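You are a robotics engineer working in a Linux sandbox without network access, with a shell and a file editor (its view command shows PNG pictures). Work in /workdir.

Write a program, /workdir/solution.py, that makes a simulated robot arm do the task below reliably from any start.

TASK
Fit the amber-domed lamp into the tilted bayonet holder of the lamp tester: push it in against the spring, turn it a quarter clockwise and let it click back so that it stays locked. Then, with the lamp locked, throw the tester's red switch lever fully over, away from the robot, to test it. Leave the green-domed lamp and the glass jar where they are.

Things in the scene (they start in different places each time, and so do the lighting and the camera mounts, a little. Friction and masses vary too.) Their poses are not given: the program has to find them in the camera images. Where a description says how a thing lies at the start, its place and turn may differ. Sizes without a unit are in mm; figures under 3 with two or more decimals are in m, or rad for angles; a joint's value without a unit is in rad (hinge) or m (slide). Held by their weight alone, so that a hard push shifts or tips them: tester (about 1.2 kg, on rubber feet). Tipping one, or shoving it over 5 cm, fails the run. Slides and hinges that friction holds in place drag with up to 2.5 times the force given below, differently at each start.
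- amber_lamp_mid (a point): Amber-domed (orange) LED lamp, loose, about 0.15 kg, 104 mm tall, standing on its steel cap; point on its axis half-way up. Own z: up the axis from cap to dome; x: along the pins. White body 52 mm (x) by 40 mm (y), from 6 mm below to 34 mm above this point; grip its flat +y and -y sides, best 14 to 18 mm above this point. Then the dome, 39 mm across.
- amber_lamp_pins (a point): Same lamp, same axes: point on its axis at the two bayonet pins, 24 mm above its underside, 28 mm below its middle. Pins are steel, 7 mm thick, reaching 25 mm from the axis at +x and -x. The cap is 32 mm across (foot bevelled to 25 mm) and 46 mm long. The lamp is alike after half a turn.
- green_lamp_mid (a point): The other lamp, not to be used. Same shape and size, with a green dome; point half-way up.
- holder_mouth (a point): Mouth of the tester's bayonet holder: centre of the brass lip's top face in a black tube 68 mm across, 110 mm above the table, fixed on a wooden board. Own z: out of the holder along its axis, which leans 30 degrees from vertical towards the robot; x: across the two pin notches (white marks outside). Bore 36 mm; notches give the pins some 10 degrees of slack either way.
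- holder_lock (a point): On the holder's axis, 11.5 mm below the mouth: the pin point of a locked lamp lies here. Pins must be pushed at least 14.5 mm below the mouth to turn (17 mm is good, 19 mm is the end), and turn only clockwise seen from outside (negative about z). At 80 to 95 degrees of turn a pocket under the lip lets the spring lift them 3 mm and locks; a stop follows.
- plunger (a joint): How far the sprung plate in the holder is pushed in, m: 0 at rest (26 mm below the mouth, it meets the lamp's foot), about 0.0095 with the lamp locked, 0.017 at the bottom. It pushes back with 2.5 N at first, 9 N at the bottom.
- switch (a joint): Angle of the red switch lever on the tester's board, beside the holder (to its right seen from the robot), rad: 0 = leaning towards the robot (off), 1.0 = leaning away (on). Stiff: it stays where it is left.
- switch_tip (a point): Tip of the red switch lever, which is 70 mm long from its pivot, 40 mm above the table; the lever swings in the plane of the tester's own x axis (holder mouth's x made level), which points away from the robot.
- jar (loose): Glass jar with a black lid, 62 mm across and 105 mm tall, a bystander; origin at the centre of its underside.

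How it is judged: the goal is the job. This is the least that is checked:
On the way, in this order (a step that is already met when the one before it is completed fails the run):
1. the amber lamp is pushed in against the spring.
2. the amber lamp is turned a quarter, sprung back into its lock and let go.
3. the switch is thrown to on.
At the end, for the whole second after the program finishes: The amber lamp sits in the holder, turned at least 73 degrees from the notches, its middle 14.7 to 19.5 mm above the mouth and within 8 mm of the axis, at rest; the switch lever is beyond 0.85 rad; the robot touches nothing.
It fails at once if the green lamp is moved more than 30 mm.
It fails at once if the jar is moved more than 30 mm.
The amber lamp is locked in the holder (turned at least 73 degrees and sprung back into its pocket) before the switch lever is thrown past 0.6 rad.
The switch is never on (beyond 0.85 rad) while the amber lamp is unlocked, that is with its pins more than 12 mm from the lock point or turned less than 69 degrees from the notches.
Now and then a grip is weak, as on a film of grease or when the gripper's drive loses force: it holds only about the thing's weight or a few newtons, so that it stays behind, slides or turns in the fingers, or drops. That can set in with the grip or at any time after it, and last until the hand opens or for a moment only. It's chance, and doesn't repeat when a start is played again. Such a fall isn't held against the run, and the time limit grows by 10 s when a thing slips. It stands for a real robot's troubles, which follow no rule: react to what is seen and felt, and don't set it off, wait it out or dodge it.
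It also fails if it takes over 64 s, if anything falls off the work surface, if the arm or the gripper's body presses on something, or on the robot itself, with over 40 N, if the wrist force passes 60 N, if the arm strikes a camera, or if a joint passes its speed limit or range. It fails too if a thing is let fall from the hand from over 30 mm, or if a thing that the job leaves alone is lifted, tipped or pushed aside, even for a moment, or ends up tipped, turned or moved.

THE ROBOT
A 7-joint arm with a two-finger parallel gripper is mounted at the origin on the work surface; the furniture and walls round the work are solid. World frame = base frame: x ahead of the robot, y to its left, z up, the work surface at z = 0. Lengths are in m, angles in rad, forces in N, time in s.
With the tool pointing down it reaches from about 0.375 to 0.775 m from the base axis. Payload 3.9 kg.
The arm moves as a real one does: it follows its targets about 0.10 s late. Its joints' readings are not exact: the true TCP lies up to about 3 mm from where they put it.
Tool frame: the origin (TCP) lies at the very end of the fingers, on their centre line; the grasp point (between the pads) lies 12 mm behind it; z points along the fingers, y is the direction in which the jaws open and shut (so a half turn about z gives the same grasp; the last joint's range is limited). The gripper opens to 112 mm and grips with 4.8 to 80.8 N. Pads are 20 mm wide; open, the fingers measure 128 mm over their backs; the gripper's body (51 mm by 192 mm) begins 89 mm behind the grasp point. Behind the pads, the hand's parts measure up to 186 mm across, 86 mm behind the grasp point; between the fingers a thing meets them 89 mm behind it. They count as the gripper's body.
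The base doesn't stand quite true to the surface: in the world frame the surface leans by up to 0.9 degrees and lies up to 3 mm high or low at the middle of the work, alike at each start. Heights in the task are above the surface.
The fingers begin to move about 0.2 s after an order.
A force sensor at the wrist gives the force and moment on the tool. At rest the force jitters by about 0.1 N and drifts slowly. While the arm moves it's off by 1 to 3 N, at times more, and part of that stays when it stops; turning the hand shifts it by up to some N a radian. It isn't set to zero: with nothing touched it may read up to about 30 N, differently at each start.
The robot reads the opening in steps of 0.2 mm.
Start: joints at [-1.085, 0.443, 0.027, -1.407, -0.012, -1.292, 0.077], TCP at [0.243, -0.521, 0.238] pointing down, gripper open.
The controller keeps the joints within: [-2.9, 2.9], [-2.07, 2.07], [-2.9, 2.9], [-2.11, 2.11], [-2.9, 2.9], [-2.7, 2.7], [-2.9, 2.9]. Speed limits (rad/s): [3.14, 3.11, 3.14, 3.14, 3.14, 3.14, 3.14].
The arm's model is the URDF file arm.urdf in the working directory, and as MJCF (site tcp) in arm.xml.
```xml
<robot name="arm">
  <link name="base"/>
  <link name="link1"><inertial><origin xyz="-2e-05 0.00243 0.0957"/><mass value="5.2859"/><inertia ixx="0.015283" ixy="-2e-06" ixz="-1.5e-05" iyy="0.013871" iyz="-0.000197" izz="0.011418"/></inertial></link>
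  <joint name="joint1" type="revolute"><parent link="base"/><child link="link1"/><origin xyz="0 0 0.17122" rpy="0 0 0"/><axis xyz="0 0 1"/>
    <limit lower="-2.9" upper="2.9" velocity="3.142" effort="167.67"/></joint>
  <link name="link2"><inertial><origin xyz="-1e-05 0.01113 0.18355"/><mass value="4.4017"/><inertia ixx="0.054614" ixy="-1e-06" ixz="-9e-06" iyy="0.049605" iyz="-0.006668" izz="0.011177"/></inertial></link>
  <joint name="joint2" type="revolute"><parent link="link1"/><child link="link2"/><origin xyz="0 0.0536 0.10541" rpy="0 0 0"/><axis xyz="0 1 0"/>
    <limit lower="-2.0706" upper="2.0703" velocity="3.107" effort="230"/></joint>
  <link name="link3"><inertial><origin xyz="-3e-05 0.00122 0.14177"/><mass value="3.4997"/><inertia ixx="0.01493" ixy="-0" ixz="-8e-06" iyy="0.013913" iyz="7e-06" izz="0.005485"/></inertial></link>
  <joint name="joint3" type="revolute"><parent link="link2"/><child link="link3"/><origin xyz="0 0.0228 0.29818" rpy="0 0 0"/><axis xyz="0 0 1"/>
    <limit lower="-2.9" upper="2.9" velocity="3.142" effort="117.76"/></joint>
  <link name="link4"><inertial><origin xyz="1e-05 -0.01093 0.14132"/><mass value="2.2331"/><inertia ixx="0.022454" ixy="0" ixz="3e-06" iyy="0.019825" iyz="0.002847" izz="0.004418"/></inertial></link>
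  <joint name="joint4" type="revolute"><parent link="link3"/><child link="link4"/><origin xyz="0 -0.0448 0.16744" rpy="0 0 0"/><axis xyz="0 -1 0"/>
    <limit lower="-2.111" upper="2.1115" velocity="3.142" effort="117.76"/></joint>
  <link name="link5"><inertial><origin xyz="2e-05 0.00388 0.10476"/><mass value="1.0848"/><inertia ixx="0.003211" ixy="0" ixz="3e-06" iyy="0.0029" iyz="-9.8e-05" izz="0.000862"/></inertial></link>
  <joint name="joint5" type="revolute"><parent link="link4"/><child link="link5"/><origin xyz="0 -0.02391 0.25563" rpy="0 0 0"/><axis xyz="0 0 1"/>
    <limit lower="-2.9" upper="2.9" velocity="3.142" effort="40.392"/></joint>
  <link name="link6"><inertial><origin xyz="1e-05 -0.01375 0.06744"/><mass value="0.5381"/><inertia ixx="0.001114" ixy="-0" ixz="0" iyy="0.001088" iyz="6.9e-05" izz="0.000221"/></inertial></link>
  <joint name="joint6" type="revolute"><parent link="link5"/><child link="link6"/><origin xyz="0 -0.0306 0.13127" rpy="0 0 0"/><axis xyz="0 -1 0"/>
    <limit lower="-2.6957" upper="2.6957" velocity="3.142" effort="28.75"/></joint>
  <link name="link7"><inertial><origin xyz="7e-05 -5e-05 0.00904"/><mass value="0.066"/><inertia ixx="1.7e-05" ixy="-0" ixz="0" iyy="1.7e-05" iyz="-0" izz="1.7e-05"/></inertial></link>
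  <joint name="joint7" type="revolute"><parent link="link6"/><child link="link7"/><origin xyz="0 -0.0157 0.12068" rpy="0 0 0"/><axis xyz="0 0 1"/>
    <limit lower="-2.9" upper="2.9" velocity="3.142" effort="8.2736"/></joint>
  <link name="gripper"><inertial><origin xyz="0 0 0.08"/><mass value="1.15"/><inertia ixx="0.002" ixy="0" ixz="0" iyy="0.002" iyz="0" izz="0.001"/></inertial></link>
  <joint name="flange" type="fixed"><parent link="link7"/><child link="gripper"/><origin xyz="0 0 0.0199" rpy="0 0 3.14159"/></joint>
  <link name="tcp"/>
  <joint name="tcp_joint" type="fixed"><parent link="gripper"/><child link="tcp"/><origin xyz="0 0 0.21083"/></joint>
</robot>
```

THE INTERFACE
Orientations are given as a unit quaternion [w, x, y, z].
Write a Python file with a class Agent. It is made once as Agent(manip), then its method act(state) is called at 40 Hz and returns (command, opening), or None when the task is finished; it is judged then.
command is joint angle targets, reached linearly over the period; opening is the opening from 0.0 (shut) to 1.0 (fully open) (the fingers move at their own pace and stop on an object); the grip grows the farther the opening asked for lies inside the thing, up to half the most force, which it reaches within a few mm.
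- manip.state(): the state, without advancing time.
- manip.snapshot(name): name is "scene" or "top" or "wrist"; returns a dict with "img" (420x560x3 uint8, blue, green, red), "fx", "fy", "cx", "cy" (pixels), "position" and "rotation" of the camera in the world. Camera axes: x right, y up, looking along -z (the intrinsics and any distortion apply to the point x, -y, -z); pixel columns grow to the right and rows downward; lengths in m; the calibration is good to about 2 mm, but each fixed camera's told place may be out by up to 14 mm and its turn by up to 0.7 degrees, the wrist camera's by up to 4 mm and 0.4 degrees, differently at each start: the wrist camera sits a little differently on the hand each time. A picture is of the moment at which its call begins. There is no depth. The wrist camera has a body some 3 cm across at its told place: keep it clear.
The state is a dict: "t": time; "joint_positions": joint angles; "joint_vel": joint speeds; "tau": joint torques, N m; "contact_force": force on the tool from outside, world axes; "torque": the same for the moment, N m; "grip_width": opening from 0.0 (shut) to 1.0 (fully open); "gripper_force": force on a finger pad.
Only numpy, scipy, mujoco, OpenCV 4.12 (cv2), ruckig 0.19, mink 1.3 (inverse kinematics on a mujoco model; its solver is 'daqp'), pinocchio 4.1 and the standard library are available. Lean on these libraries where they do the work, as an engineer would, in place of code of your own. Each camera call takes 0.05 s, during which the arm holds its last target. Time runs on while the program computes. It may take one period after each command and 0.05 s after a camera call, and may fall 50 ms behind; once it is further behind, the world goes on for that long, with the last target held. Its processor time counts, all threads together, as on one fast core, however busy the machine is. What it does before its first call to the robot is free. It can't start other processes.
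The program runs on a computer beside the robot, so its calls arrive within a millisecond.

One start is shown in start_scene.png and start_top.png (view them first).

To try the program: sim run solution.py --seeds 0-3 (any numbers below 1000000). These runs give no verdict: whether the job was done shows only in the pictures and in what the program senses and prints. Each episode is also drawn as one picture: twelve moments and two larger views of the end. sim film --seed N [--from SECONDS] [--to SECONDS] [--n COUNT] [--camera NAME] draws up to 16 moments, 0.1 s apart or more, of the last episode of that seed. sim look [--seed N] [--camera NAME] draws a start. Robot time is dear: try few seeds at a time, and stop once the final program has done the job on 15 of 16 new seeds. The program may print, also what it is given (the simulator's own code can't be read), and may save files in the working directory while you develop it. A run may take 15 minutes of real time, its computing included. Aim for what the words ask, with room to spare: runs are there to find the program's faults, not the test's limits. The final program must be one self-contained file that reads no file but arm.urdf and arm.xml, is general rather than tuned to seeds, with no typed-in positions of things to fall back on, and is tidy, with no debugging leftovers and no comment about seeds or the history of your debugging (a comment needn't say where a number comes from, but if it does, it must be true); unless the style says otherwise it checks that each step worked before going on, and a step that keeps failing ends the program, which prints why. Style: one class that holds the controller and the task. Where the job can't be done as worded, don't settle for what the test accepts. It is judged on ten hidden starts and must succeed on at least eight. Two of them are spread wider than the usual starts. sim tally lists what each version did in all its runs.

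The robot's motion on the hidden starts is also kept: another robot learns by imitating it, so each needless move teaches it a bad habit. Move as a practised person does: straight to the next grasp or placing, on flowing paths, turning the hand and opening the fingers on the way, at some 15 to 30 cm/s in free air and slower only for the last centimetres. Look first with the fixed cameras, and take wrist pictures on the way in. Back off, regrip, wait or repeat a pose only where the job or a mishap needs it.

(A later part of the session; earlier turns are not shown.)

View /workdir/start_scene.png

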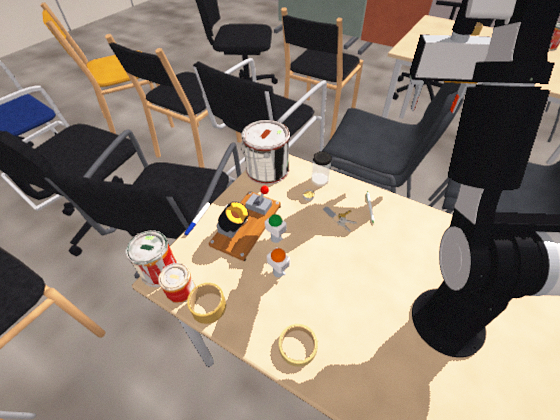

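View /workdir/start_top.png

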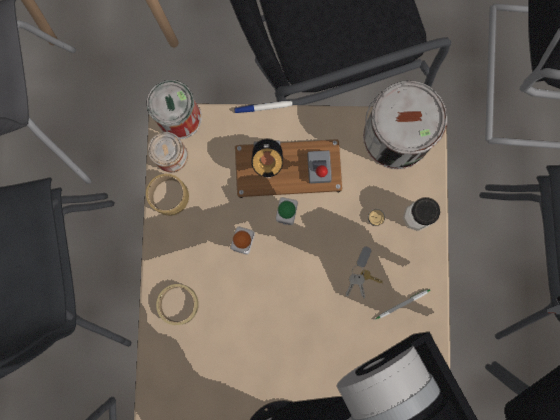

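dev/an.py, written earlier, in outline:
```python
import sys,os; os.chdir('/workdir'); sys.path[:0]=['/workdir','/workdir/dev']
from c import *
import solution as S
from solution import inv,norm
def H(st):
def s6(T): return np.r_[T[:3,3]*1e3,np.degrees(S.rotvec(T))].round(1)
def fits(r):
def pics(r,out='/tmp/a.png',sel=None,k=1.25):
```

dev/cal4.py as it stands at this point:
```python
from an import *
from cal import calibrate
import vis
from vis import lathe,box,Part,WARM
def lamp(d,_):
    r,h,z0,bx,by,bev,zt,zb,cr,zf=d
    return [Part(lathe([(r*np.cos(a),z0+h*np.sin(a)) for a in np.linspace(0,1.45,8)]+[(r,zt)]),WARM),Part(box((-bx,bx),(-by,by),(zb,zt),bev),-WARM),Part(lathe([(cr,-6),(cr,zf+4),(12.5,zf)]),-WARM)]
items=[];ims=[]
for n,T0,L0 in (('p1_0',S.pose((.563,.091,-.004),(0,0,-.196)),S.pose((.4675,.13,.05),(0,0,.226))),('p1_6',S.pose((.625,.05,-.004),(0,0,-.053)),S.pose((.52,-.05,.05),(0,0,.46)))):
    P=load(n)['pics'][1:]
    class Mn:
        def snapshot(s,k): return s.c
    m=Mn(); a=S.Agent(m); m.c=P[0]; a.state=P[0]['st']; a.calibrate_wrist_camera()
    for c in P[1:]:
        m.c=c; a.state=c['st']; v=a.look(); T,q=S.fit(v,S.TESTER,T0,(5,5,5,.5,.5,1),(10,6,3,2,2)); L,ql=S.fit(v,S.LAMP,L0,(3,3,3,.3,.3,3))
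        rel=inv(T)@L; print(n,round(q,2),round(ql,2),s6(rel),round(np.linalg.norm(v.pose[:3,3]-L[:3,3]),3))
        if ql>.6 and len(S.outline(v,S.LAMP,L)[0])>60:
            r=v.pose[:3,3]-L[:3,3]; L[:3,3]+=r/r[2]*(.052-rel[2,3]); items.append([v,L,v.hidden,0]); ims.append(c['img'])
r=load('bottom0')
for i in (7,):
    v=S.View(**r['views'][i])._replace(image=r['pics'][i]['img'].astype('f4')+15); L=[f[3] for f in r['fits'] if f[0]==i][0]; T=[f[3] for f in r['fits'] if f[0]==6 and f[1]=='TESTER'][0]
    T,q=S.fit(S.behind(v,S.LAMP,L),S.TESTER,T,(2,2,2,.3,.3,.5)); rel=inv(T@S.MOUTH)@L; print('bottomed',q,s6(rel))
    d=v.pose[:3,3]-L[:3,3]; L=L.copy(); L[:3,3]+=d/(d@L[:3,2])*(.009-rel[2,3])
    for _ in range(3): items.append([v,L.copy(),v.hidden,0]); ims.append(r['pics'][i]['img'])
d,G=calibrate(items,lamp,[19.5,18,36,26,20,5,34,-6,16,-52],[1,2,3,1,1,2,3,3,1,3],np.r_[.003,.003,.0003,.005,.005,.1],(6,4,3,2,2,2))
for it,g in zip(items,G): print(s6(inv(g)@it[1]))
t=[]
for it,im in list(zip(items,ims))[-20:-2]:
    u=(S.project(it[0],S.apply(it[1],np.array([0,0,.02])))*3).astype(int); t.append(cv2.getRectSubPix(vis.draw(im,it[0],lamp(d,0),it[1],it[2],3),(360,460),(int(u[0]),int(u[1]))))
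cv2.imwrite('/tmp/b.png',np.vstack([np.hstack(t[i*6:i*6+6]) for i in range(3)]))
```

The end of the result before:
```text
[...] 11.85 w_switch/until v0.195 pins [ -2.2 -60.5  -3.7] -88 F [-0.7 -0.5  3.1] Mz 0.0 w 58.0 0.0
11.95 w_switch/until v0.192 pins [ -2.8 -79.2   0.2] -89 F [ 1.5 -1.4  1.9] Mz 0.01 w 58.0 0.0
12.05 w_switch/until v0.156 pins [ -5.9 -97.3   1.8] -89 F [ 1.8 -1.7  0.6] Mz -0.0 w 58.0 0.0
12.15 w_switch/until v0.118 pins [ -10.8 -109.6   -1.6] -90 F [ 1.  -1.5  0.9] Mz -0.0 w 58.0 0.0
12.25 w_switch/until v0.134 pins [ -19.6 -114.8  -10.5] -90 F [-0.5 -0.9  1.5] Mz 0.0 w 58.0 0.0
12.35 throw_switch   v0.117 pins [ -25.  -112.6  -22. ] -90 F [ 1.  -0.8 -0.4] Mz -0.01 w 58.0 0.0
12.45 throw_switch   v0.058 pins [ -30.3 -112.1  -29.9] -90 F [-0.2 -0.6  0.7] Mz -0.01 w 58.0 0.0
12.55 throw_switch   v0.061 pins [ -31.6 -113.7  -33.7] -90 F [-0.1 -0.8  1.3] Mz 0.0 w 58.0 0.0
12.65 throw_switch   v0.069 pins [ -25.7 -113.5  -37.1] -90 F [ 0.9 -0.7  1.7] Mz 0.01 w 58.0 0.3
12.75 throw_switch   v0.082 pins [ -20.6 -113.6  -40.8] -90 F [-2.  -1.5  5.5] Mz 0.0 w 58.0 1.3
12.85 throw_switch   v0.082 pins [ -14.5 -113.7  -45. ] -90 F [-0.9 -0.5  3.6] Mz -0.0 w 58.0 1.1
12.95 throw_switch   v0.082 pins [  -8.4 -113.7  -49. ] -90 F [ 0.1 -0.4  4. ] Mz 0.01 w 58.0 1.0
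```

```bash
cd /workdir; python dev/an.py 2 6.8 13 6| tail -n 32; cp data/r2.pkl data/slip2.pkl; cat > dev/jt.py <<'E'
from an import *
r=load('r'+sys.argv[1]); L=[l for l in r['log'] if l['cmd'] is not None]
t=np.array([l['st']['t'] for l in L]); q=np.array([l['st']['joint_positions'] for l in L]); c=np.array([l['cmd'][0] for l in L])
W,Hh=1900,190; im=np.full((Hh*8,W,3),255,'u1')
def pl(k,x,y,s,col): cv2.polylines(im,[np.c_[x/t[-1]*W,Hh*(k+.5)-np.clip(y/s,-1,1)*Hh/2].astype('i4')],False,col,1,cv2.LINE_AA)
for j in range(7):
    cd=np.interp(t-.11,t+.0125,c[:,j]); pl(j,t,t*0,1,(200,200,200)); pl(j,t,cd-q[:,j],.01,(0,0,255)); pl(j,t,np.gradient(cd,t),.5,(255,0,0))
p=np.array([fk(x)[0] for x in q]); pl(7,t[1:],norm(np.diff(p,axis=0),axis=1)/np.diff(t)-.2,.2,(0,0,0))
for s in range(int(t[-1])+1): cv2.putText(im,str(s),(int(s/t[-1]*W),12),0,.5,0)
cv2.imwrite('/tmp/b.png',im); print('cpu',np.sort([l['cpu'] for l in L])[::-1][:12],np.median([l['cpu'] for l in L]))
E
python dev/jt.py 1
```

View /tmp/b.png

```text
6 6.62 carry TESTER 0.96 d [-0.2  0.2 -0.6 -0.1 -0.   0.2] [586.   96.5  -6.   -0.3   0.2  -9.7]
7 10.20 push_in LAMP 0.78 d [-0.3 -0.   8.4  0.  -0.5  0.1] inhand [-0.7  0.3 -9.1 -0.1  0.3  0.1]
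6.80 push_in        v0.052 pins [-3.  -0.7 34. ] 0 F [0. 0. 0.] Mz 0.04 w 39.7 40.4
6.95 push_in        v0.044 pins [-2.8 -0.1 26.7] 0 F [-1.1 -0.7  0.5] Mz 0.05 w 39.7 40.4
7.10 push_in        v0.042 pins [-1.5  0.2 20.3] 0 F [-0.9 -0.6  0.9] Mz 0.06 w 39.7 40.4
7.25 push_in        v0.042 pins [-0.5  0.1 14.1] 0 F [-1.3 -1.   1. ] Mz 0.05 w 39.7 40.4
7.40 push_in        v0.041 pins [ 0.2 -0.   7.9] 0 F [-1.3 -0.6  0.6] Mz 0.03 w 39.7 40.4
7.55 push_in        v0.040 pins [ 1.3 -0.6  2.1] 0 F [-0.6 -0.9  0.7] Mz 0.05 w 39.7 40.4
7.70 push_in        v0.039 pins [ 1.6 -0.6 -3.9] 0 F [-0.9 -0.7  3.7] Mz 0.05 w 39.7 40.4
7.85 push_in        v0.036 pins [ 1.2 -0.4 -9.7] 0 F [-0.9 -1.9  6.1] Mz 0.04 w 39.7 40.4
8.00 push_in        v0.003 pins [  0.7  -0.5 -13. ] 0 F [-0.  -0.7  6.3] Mz 0.05 w 39.7 40.4
8.15 push_in        v0.004 pins [  0.5  -0.3 -13.3] 0 F [ 0.  -1.3  6.4] Mz 0.05 w 39.7 40.4
8.30 push_in        v0.006 pins [  0.3  -0.2 -14. ] 0 F [-0.4 -1.1  6.4] Mz 0.05 w 39.7 40.4
8.45 push_in        v0.005 pins [  0.3  -0.2 -14.8] 0 F [-0.1 -1.5  6. ] Mz 0.05 w 39.7 40.4
8.60 push_in        v0.005 pins [  0.3  -0.2 -15.6] 0 F [-0.2 -1.3  6. ] Mz 0.05 w 39.7 40.4
8.75 push_in        v0.005 pins [  0.3  -0.2 -16.4] 0 F [-0.2 -1.2  6. ] Mz 0.05 w 39.7 40.4
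8.90 push_in        v0.005 pins [  0.3  -0.2 -17.1] 0 F [-0.1 -0.9  6.2] Mz 0.05 w 39.7 40.4
9.05 push_in        v0.005 pins [  0.2  -0.2 -17.9] 0 F [-0.1 -1.2  6.1] Mz 0.05 w 39.7 40.4
9.20 push_in        v0.005 pins [  0.2  -0.2 -18.6] 0 F [-0.3 -0.8  5.9] Mz 0.05 w 39.7 40.4
9.35 push_in        v0.005 pins [  0.2  -0.2 -19.4] 0 F [-0.  -0.8  6.1] Mz 0.05 w 39.7 40.4
9.50 push_in        v0.005 pins [  0.2  -0.2 -20.1] 0 F [-0.3 -1.   6.2] Mz 0.04 w 39.7 40.4
9.65 push_in        v0.005 pins [  0.2  -0.2 -20.9] 0 F [-0.1 -1.1  6.6] Mz 0.04 w 39.7 40.4
9.80 push_in        v0.005 pins [  0.2  -0.2 -21.6] 0 F [-0.2 -1.   6.9] Mz 0.04 w 39.7 40.4
9.95 push_in        v0.005 pins [  0.2  -0.2 -22.4] 0 F [-0.5 -0.8  7.1] Mz 0.06 w 39.7 40.4
10.10 push_in        v0.005 pins [  0.2  -0.2 -23.1] 0 F [-0.4 -0.8  7.3] Mz 0.05 w 39.7 40.4
10.30 push_in/until  v0.000 pins [  0.2  -0.2 -23.9] 0 F [-0.3 -0.7  7.4] Mz 0.04 w 39.7 40.4
10.45 push_in/until  v0.002 pins [  0.2  -0.2 -23.9] 0 F [-0.6 -0.6  7.7] Mz 0.04 w 39.7 40.4
10.60 push_in/wait   v0.002 pins [  0.   -1.2 -23.8] 0 F [-1.1  0.6  7.7] Mz 0.06 w 39.7 40.4
10.75 twist          v0.005 pins [  0.   -1.4 -23.6] 0 F [-0.6  4.1  6.7] Mz 0.04 w 39.7 40.4
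10.90 twist          v0.005 pins [  0.4  -1.5 -23.1] -1 F [-0.7  2.2  7.3] Mz 0.03 w 39.7 40.4
11.05 twist          v0.001 pins [  0.7  -1.5 -22.7] -5 F [-0.5  1.7  8.1] Mz 0.03 w 39.7 40.4
11.20 twist          v0.004 pins [  0.5  -0.9 -22.6] -16 F [1.7 5.4 1.5] Mz -0.12 w 39.7 40.4
cpu [0.0663 0.024  0.0183 0.0166 0.0159 0.0091 0.0086 0.0076 0.0069 0.0025 0.0014 0.0014] 0.0
```

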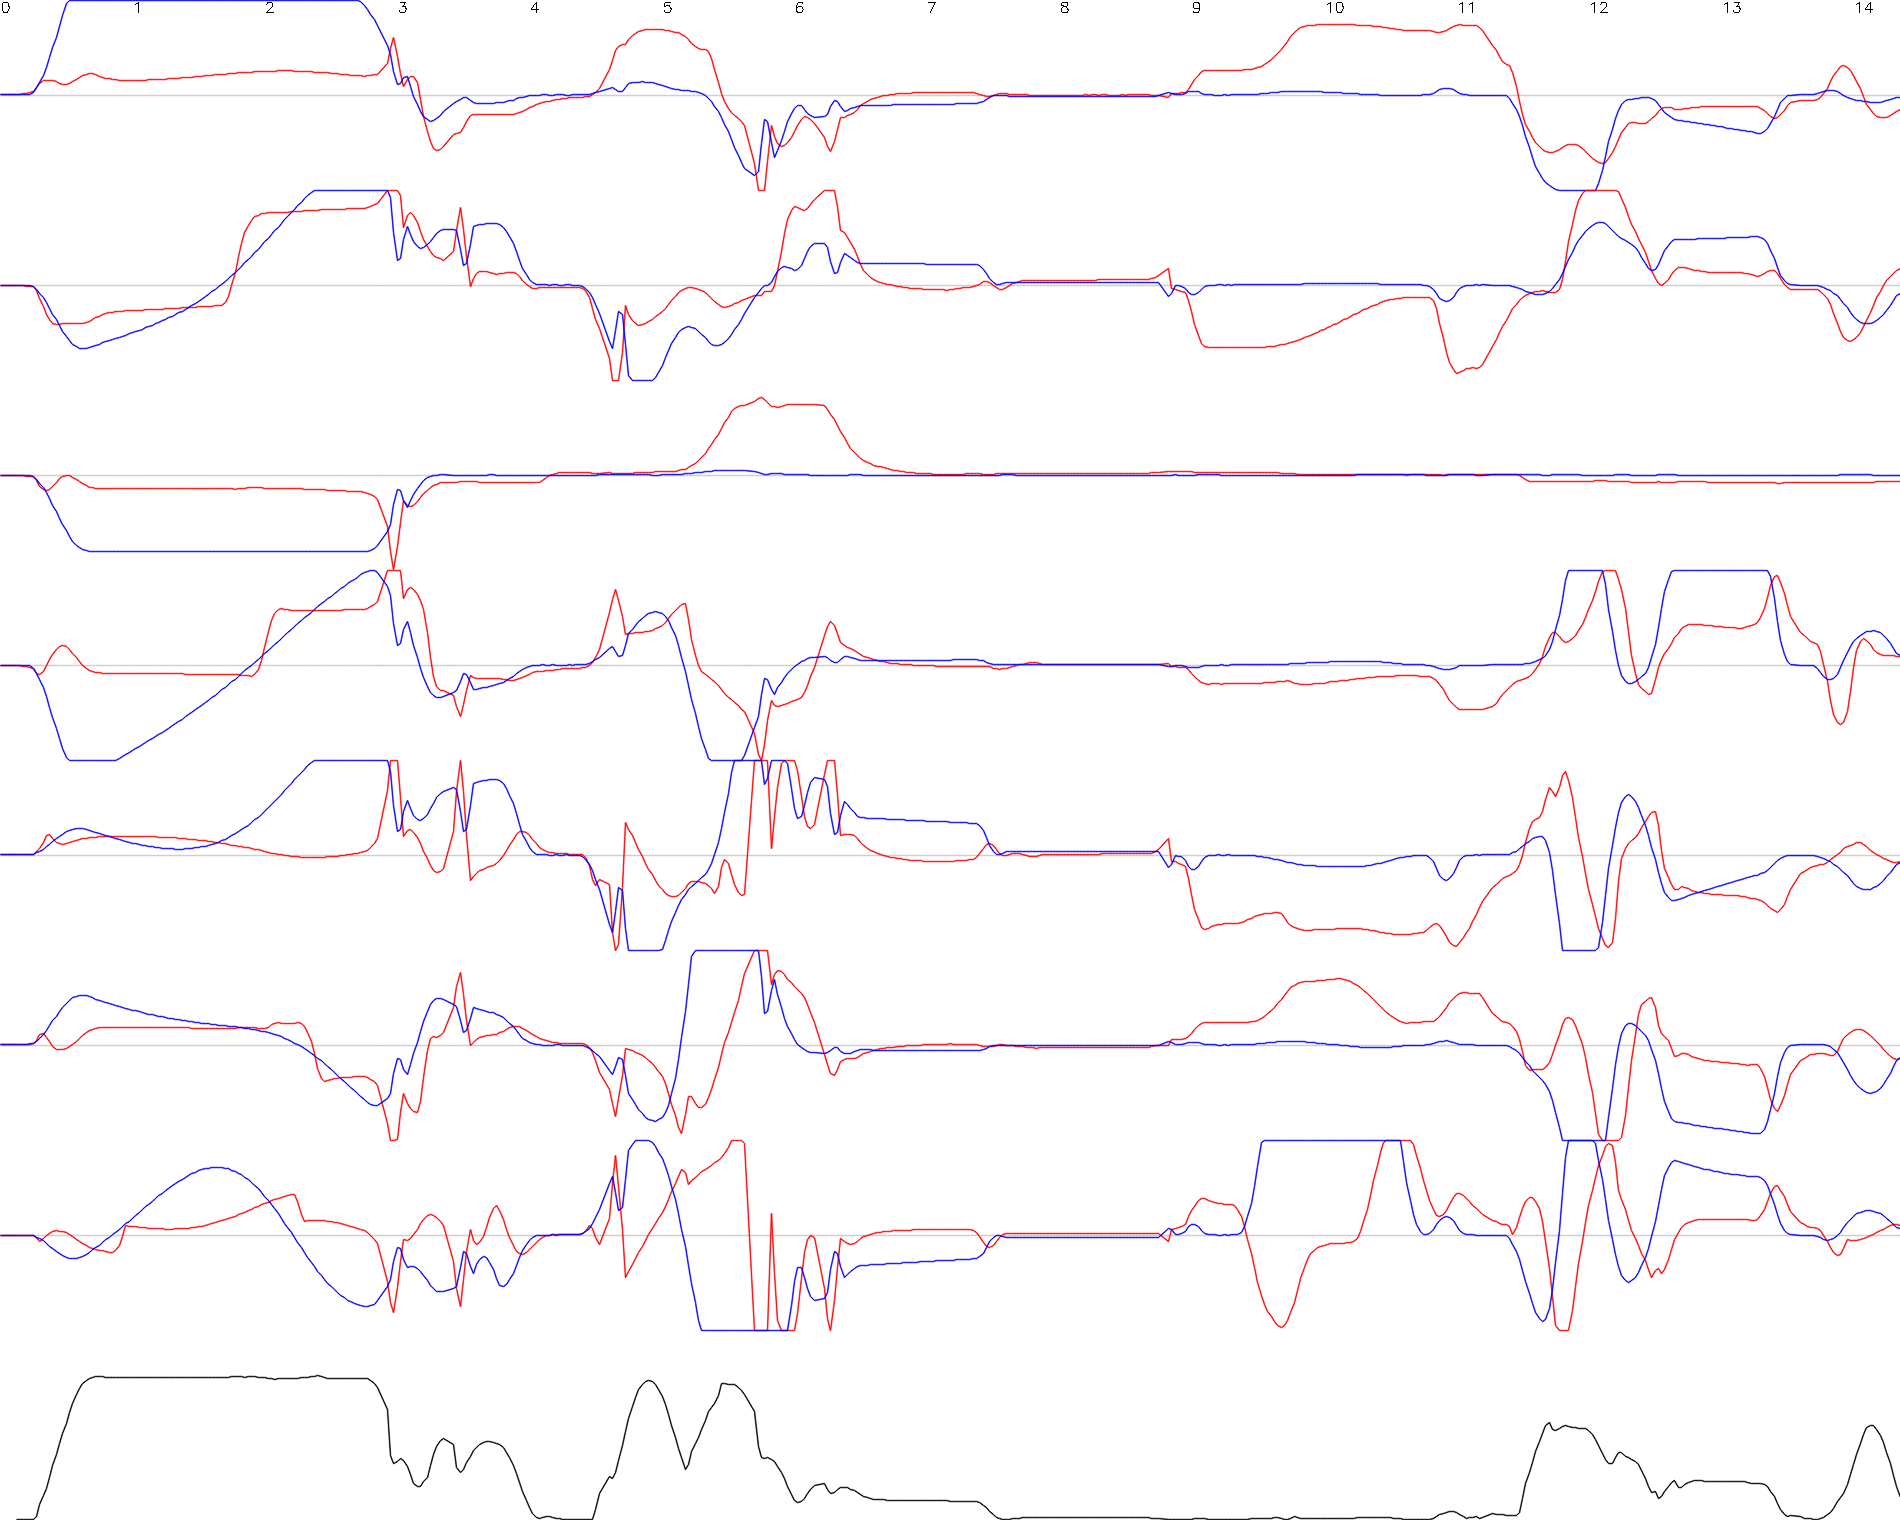

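```bash
cd /workdir; cat > dev/t_hand.py <<'E'
from an import *
for n in ('r1','slip2','r3','bottom0'):
    r=load(n)
    for i,c in enumerate(r['pics']):
        if c['where'] in('carry','push_in','twist'):
            v=S.View(**r['views'][i])._replace(image=c['img'].astype('f4')+15); o=[]
            for p in (0,6,-6):
                g=v.hand@inv(S.GRIP)@S.pose((0,0,.019))@S.pose(turn=(0,np.radians(p),0))@S.pose((0,0,-.019))
                T,q=S.fit(v,S.LAMP,g,(4,.7,6,.2,6,.3),(10,6,3,2)); o+=[s6(S.GRIP@inv(v.hand)@T)[[0,2,4]],round(q,2)]
            T,q=S.fit(v,S.LAMP,v.hand@inv(S.GRIP),(4,.7,6,.05,.05,.05),(10,6,3,2))
            print(n,i,c['where'],*o,'tight',s6(S.GRIP@inv(v.hand)@T)[:3],round(q,2))
    i=[f for f in r['fits'] if f[1]=='LAMP'][-1]; T=[f for f in r['fits'] if f[1]=='TESTER'][-1]; print('final',s6(inv(T[3]@S.MOUTH)@i[3]))
E
python dev/t_hand.py
```

```text
r1 4 carry [0.6 0.8 0.7] 0.87 [0.6 0.8 0.7] 0.89 [0.6 0.8 0.7] 0.89 tight [ 1.  -0.2  0.7] 0.84
r1 5 carry [0.2 0.5 1.1] 0.9 [0.2 0.5 1.2] 0.91 [0.2 0.5 1.1] 0.9 tight [ 0.9 -0.1  0.6] 0.78
r1 6 carry [0.6 0.9 0.7] 0.9 [0.6 0.9 0.8] 0.9 [0.7 1.  0.7] 0.9 tight [ 1.  -0.1  0.8] 0.85
r1 7 push_in [0.2 0.6 1.1] 0.94 [0.2 0.6 1.2] 0.94 [0.2 0.6 1.1] 0.94 tight [ 0.9 -0.2  0.5] 0.83
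r1 8 twist [0.5 4.3 0.7] 0.98 [0.4 4.3 0.7] 0.98 [0.5 4.3 0.7] 0.98 tight [ 0.8 -0.5  4.2] 0.93
final [ -1.3  -2.   17.   -0.5   0.1 -87.9]
slip2 4 carry [-0.5  0.4  0.2] 0.88 [-0.5  0.4  0.2] 0.88 [-0.5  0.4  0.2] 0.89 tight [-0.4 -0.2  0.2] 0.89
slip2 5 carry [-0.5  0.6  0.3] 0.94 [-0.5  0.6  0.3] 0.95 [-0.5  0.6  0.3] 0.94 tight [-0.4 -0.3  0.5] 0.91
slip2 6 carry [-0.5  0.7  0.2] 0.9 [-0.5  0.6  0.3] 0.92 [-0.5  0.6  0.2] 0.9 tight [-0.4 -0.3  0.5] 0.87
slip2 7 push_in [-0.2 10.4 -0.3] 0.8 [-0.2 10.3 -0.4] 0.81 [-0.2 10.4 -0.4] 0.8 tight [-0.1 -0.2 11. ] 0.83
final [-0.  -0.2 12.8  0.  -0.5  0.1]
r3 4 carry [-0.3  0.6  0. ] 0.85 [-0.3  0.6  0. ] 0.85 [-0.3  0.6 -0. ] 0.85 tight [-0.3 -0.2  0.6] 0.86
r3 5 carry [-0.8  0.4  0.4] 0.84 [-0.9  0.4  0.5] 0.86 [-0.8  0.4  0.5] 0.84 tight [-0.5 -0.2  0.4] 0.83
r3 6 carry [-0.9  0.3  0.6] 0.87 [-1.   0.3  0.6] 0.86 [-0.9  0.2  0.5] 0.87 tight [-0.6 -0.2  0.2] 0.85
r3 7 push_in [-0.9  0.4  0.6] 0.9 [-0.9  0.4  0.6] 0.89 [-0.9  0.3  0.6] 0.89 tight [-0.6 -0.2  0.4] 0.87
r3 8 twist [-1.5  4.3  0.5] 0.85 [-1.6  4.3  0.5] 0.85 [ 2.9  6.  -5. ] 0.67 tight [-1.4 -1.   4.2] 0.84
final [ -0.5  -2.1  17.1  -0.   -0.3 -88. ]
bottom0 4 carry [-0.5 -2.5  0.4] 0.91 [-0.6 -2.5  0.4] 0.91 [-0.5 -2.5  0.4] 0.91 tight [-0.4 -0.1 -2.7] 0.81
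bottom0 5 carry [-0.7 -2.5  0.5] 0.84 [-0.7 -2.5  0.5] 0.84 [ 0.2 -2.2 -0.6] 0.7 tight [-0.3 -0.1 -2.4] 0.85
bottom0 6 carry [-0.9 -2.8  0.7] 0.92 [-1.  -2.7  0.8] 0.91 [-0.9 -2.8  0.6] 0.92 tight [-0.5 -0.  -2.7] 0.83
bottom0 7 push_in [-0.8 -2.5  0.9] 0.93 [-0.9 -2.5  0.9] 0.93 [-0.8 -2.5  0.8] 0.93 tight [-0.4 -0.1 -2.7] 0.8
bottom0 8 twist [ 0.2 -2.4  0.6] 0.93 [ 0.2 -2.4  0.7] 0.92 [ 0.2 -2.4  0.6] 0.92 tight [ 0.4 -0.  -2.7] 0.87
final [ -0.9  -2.6  19.7  -0.4   0.4 -87.3]
```

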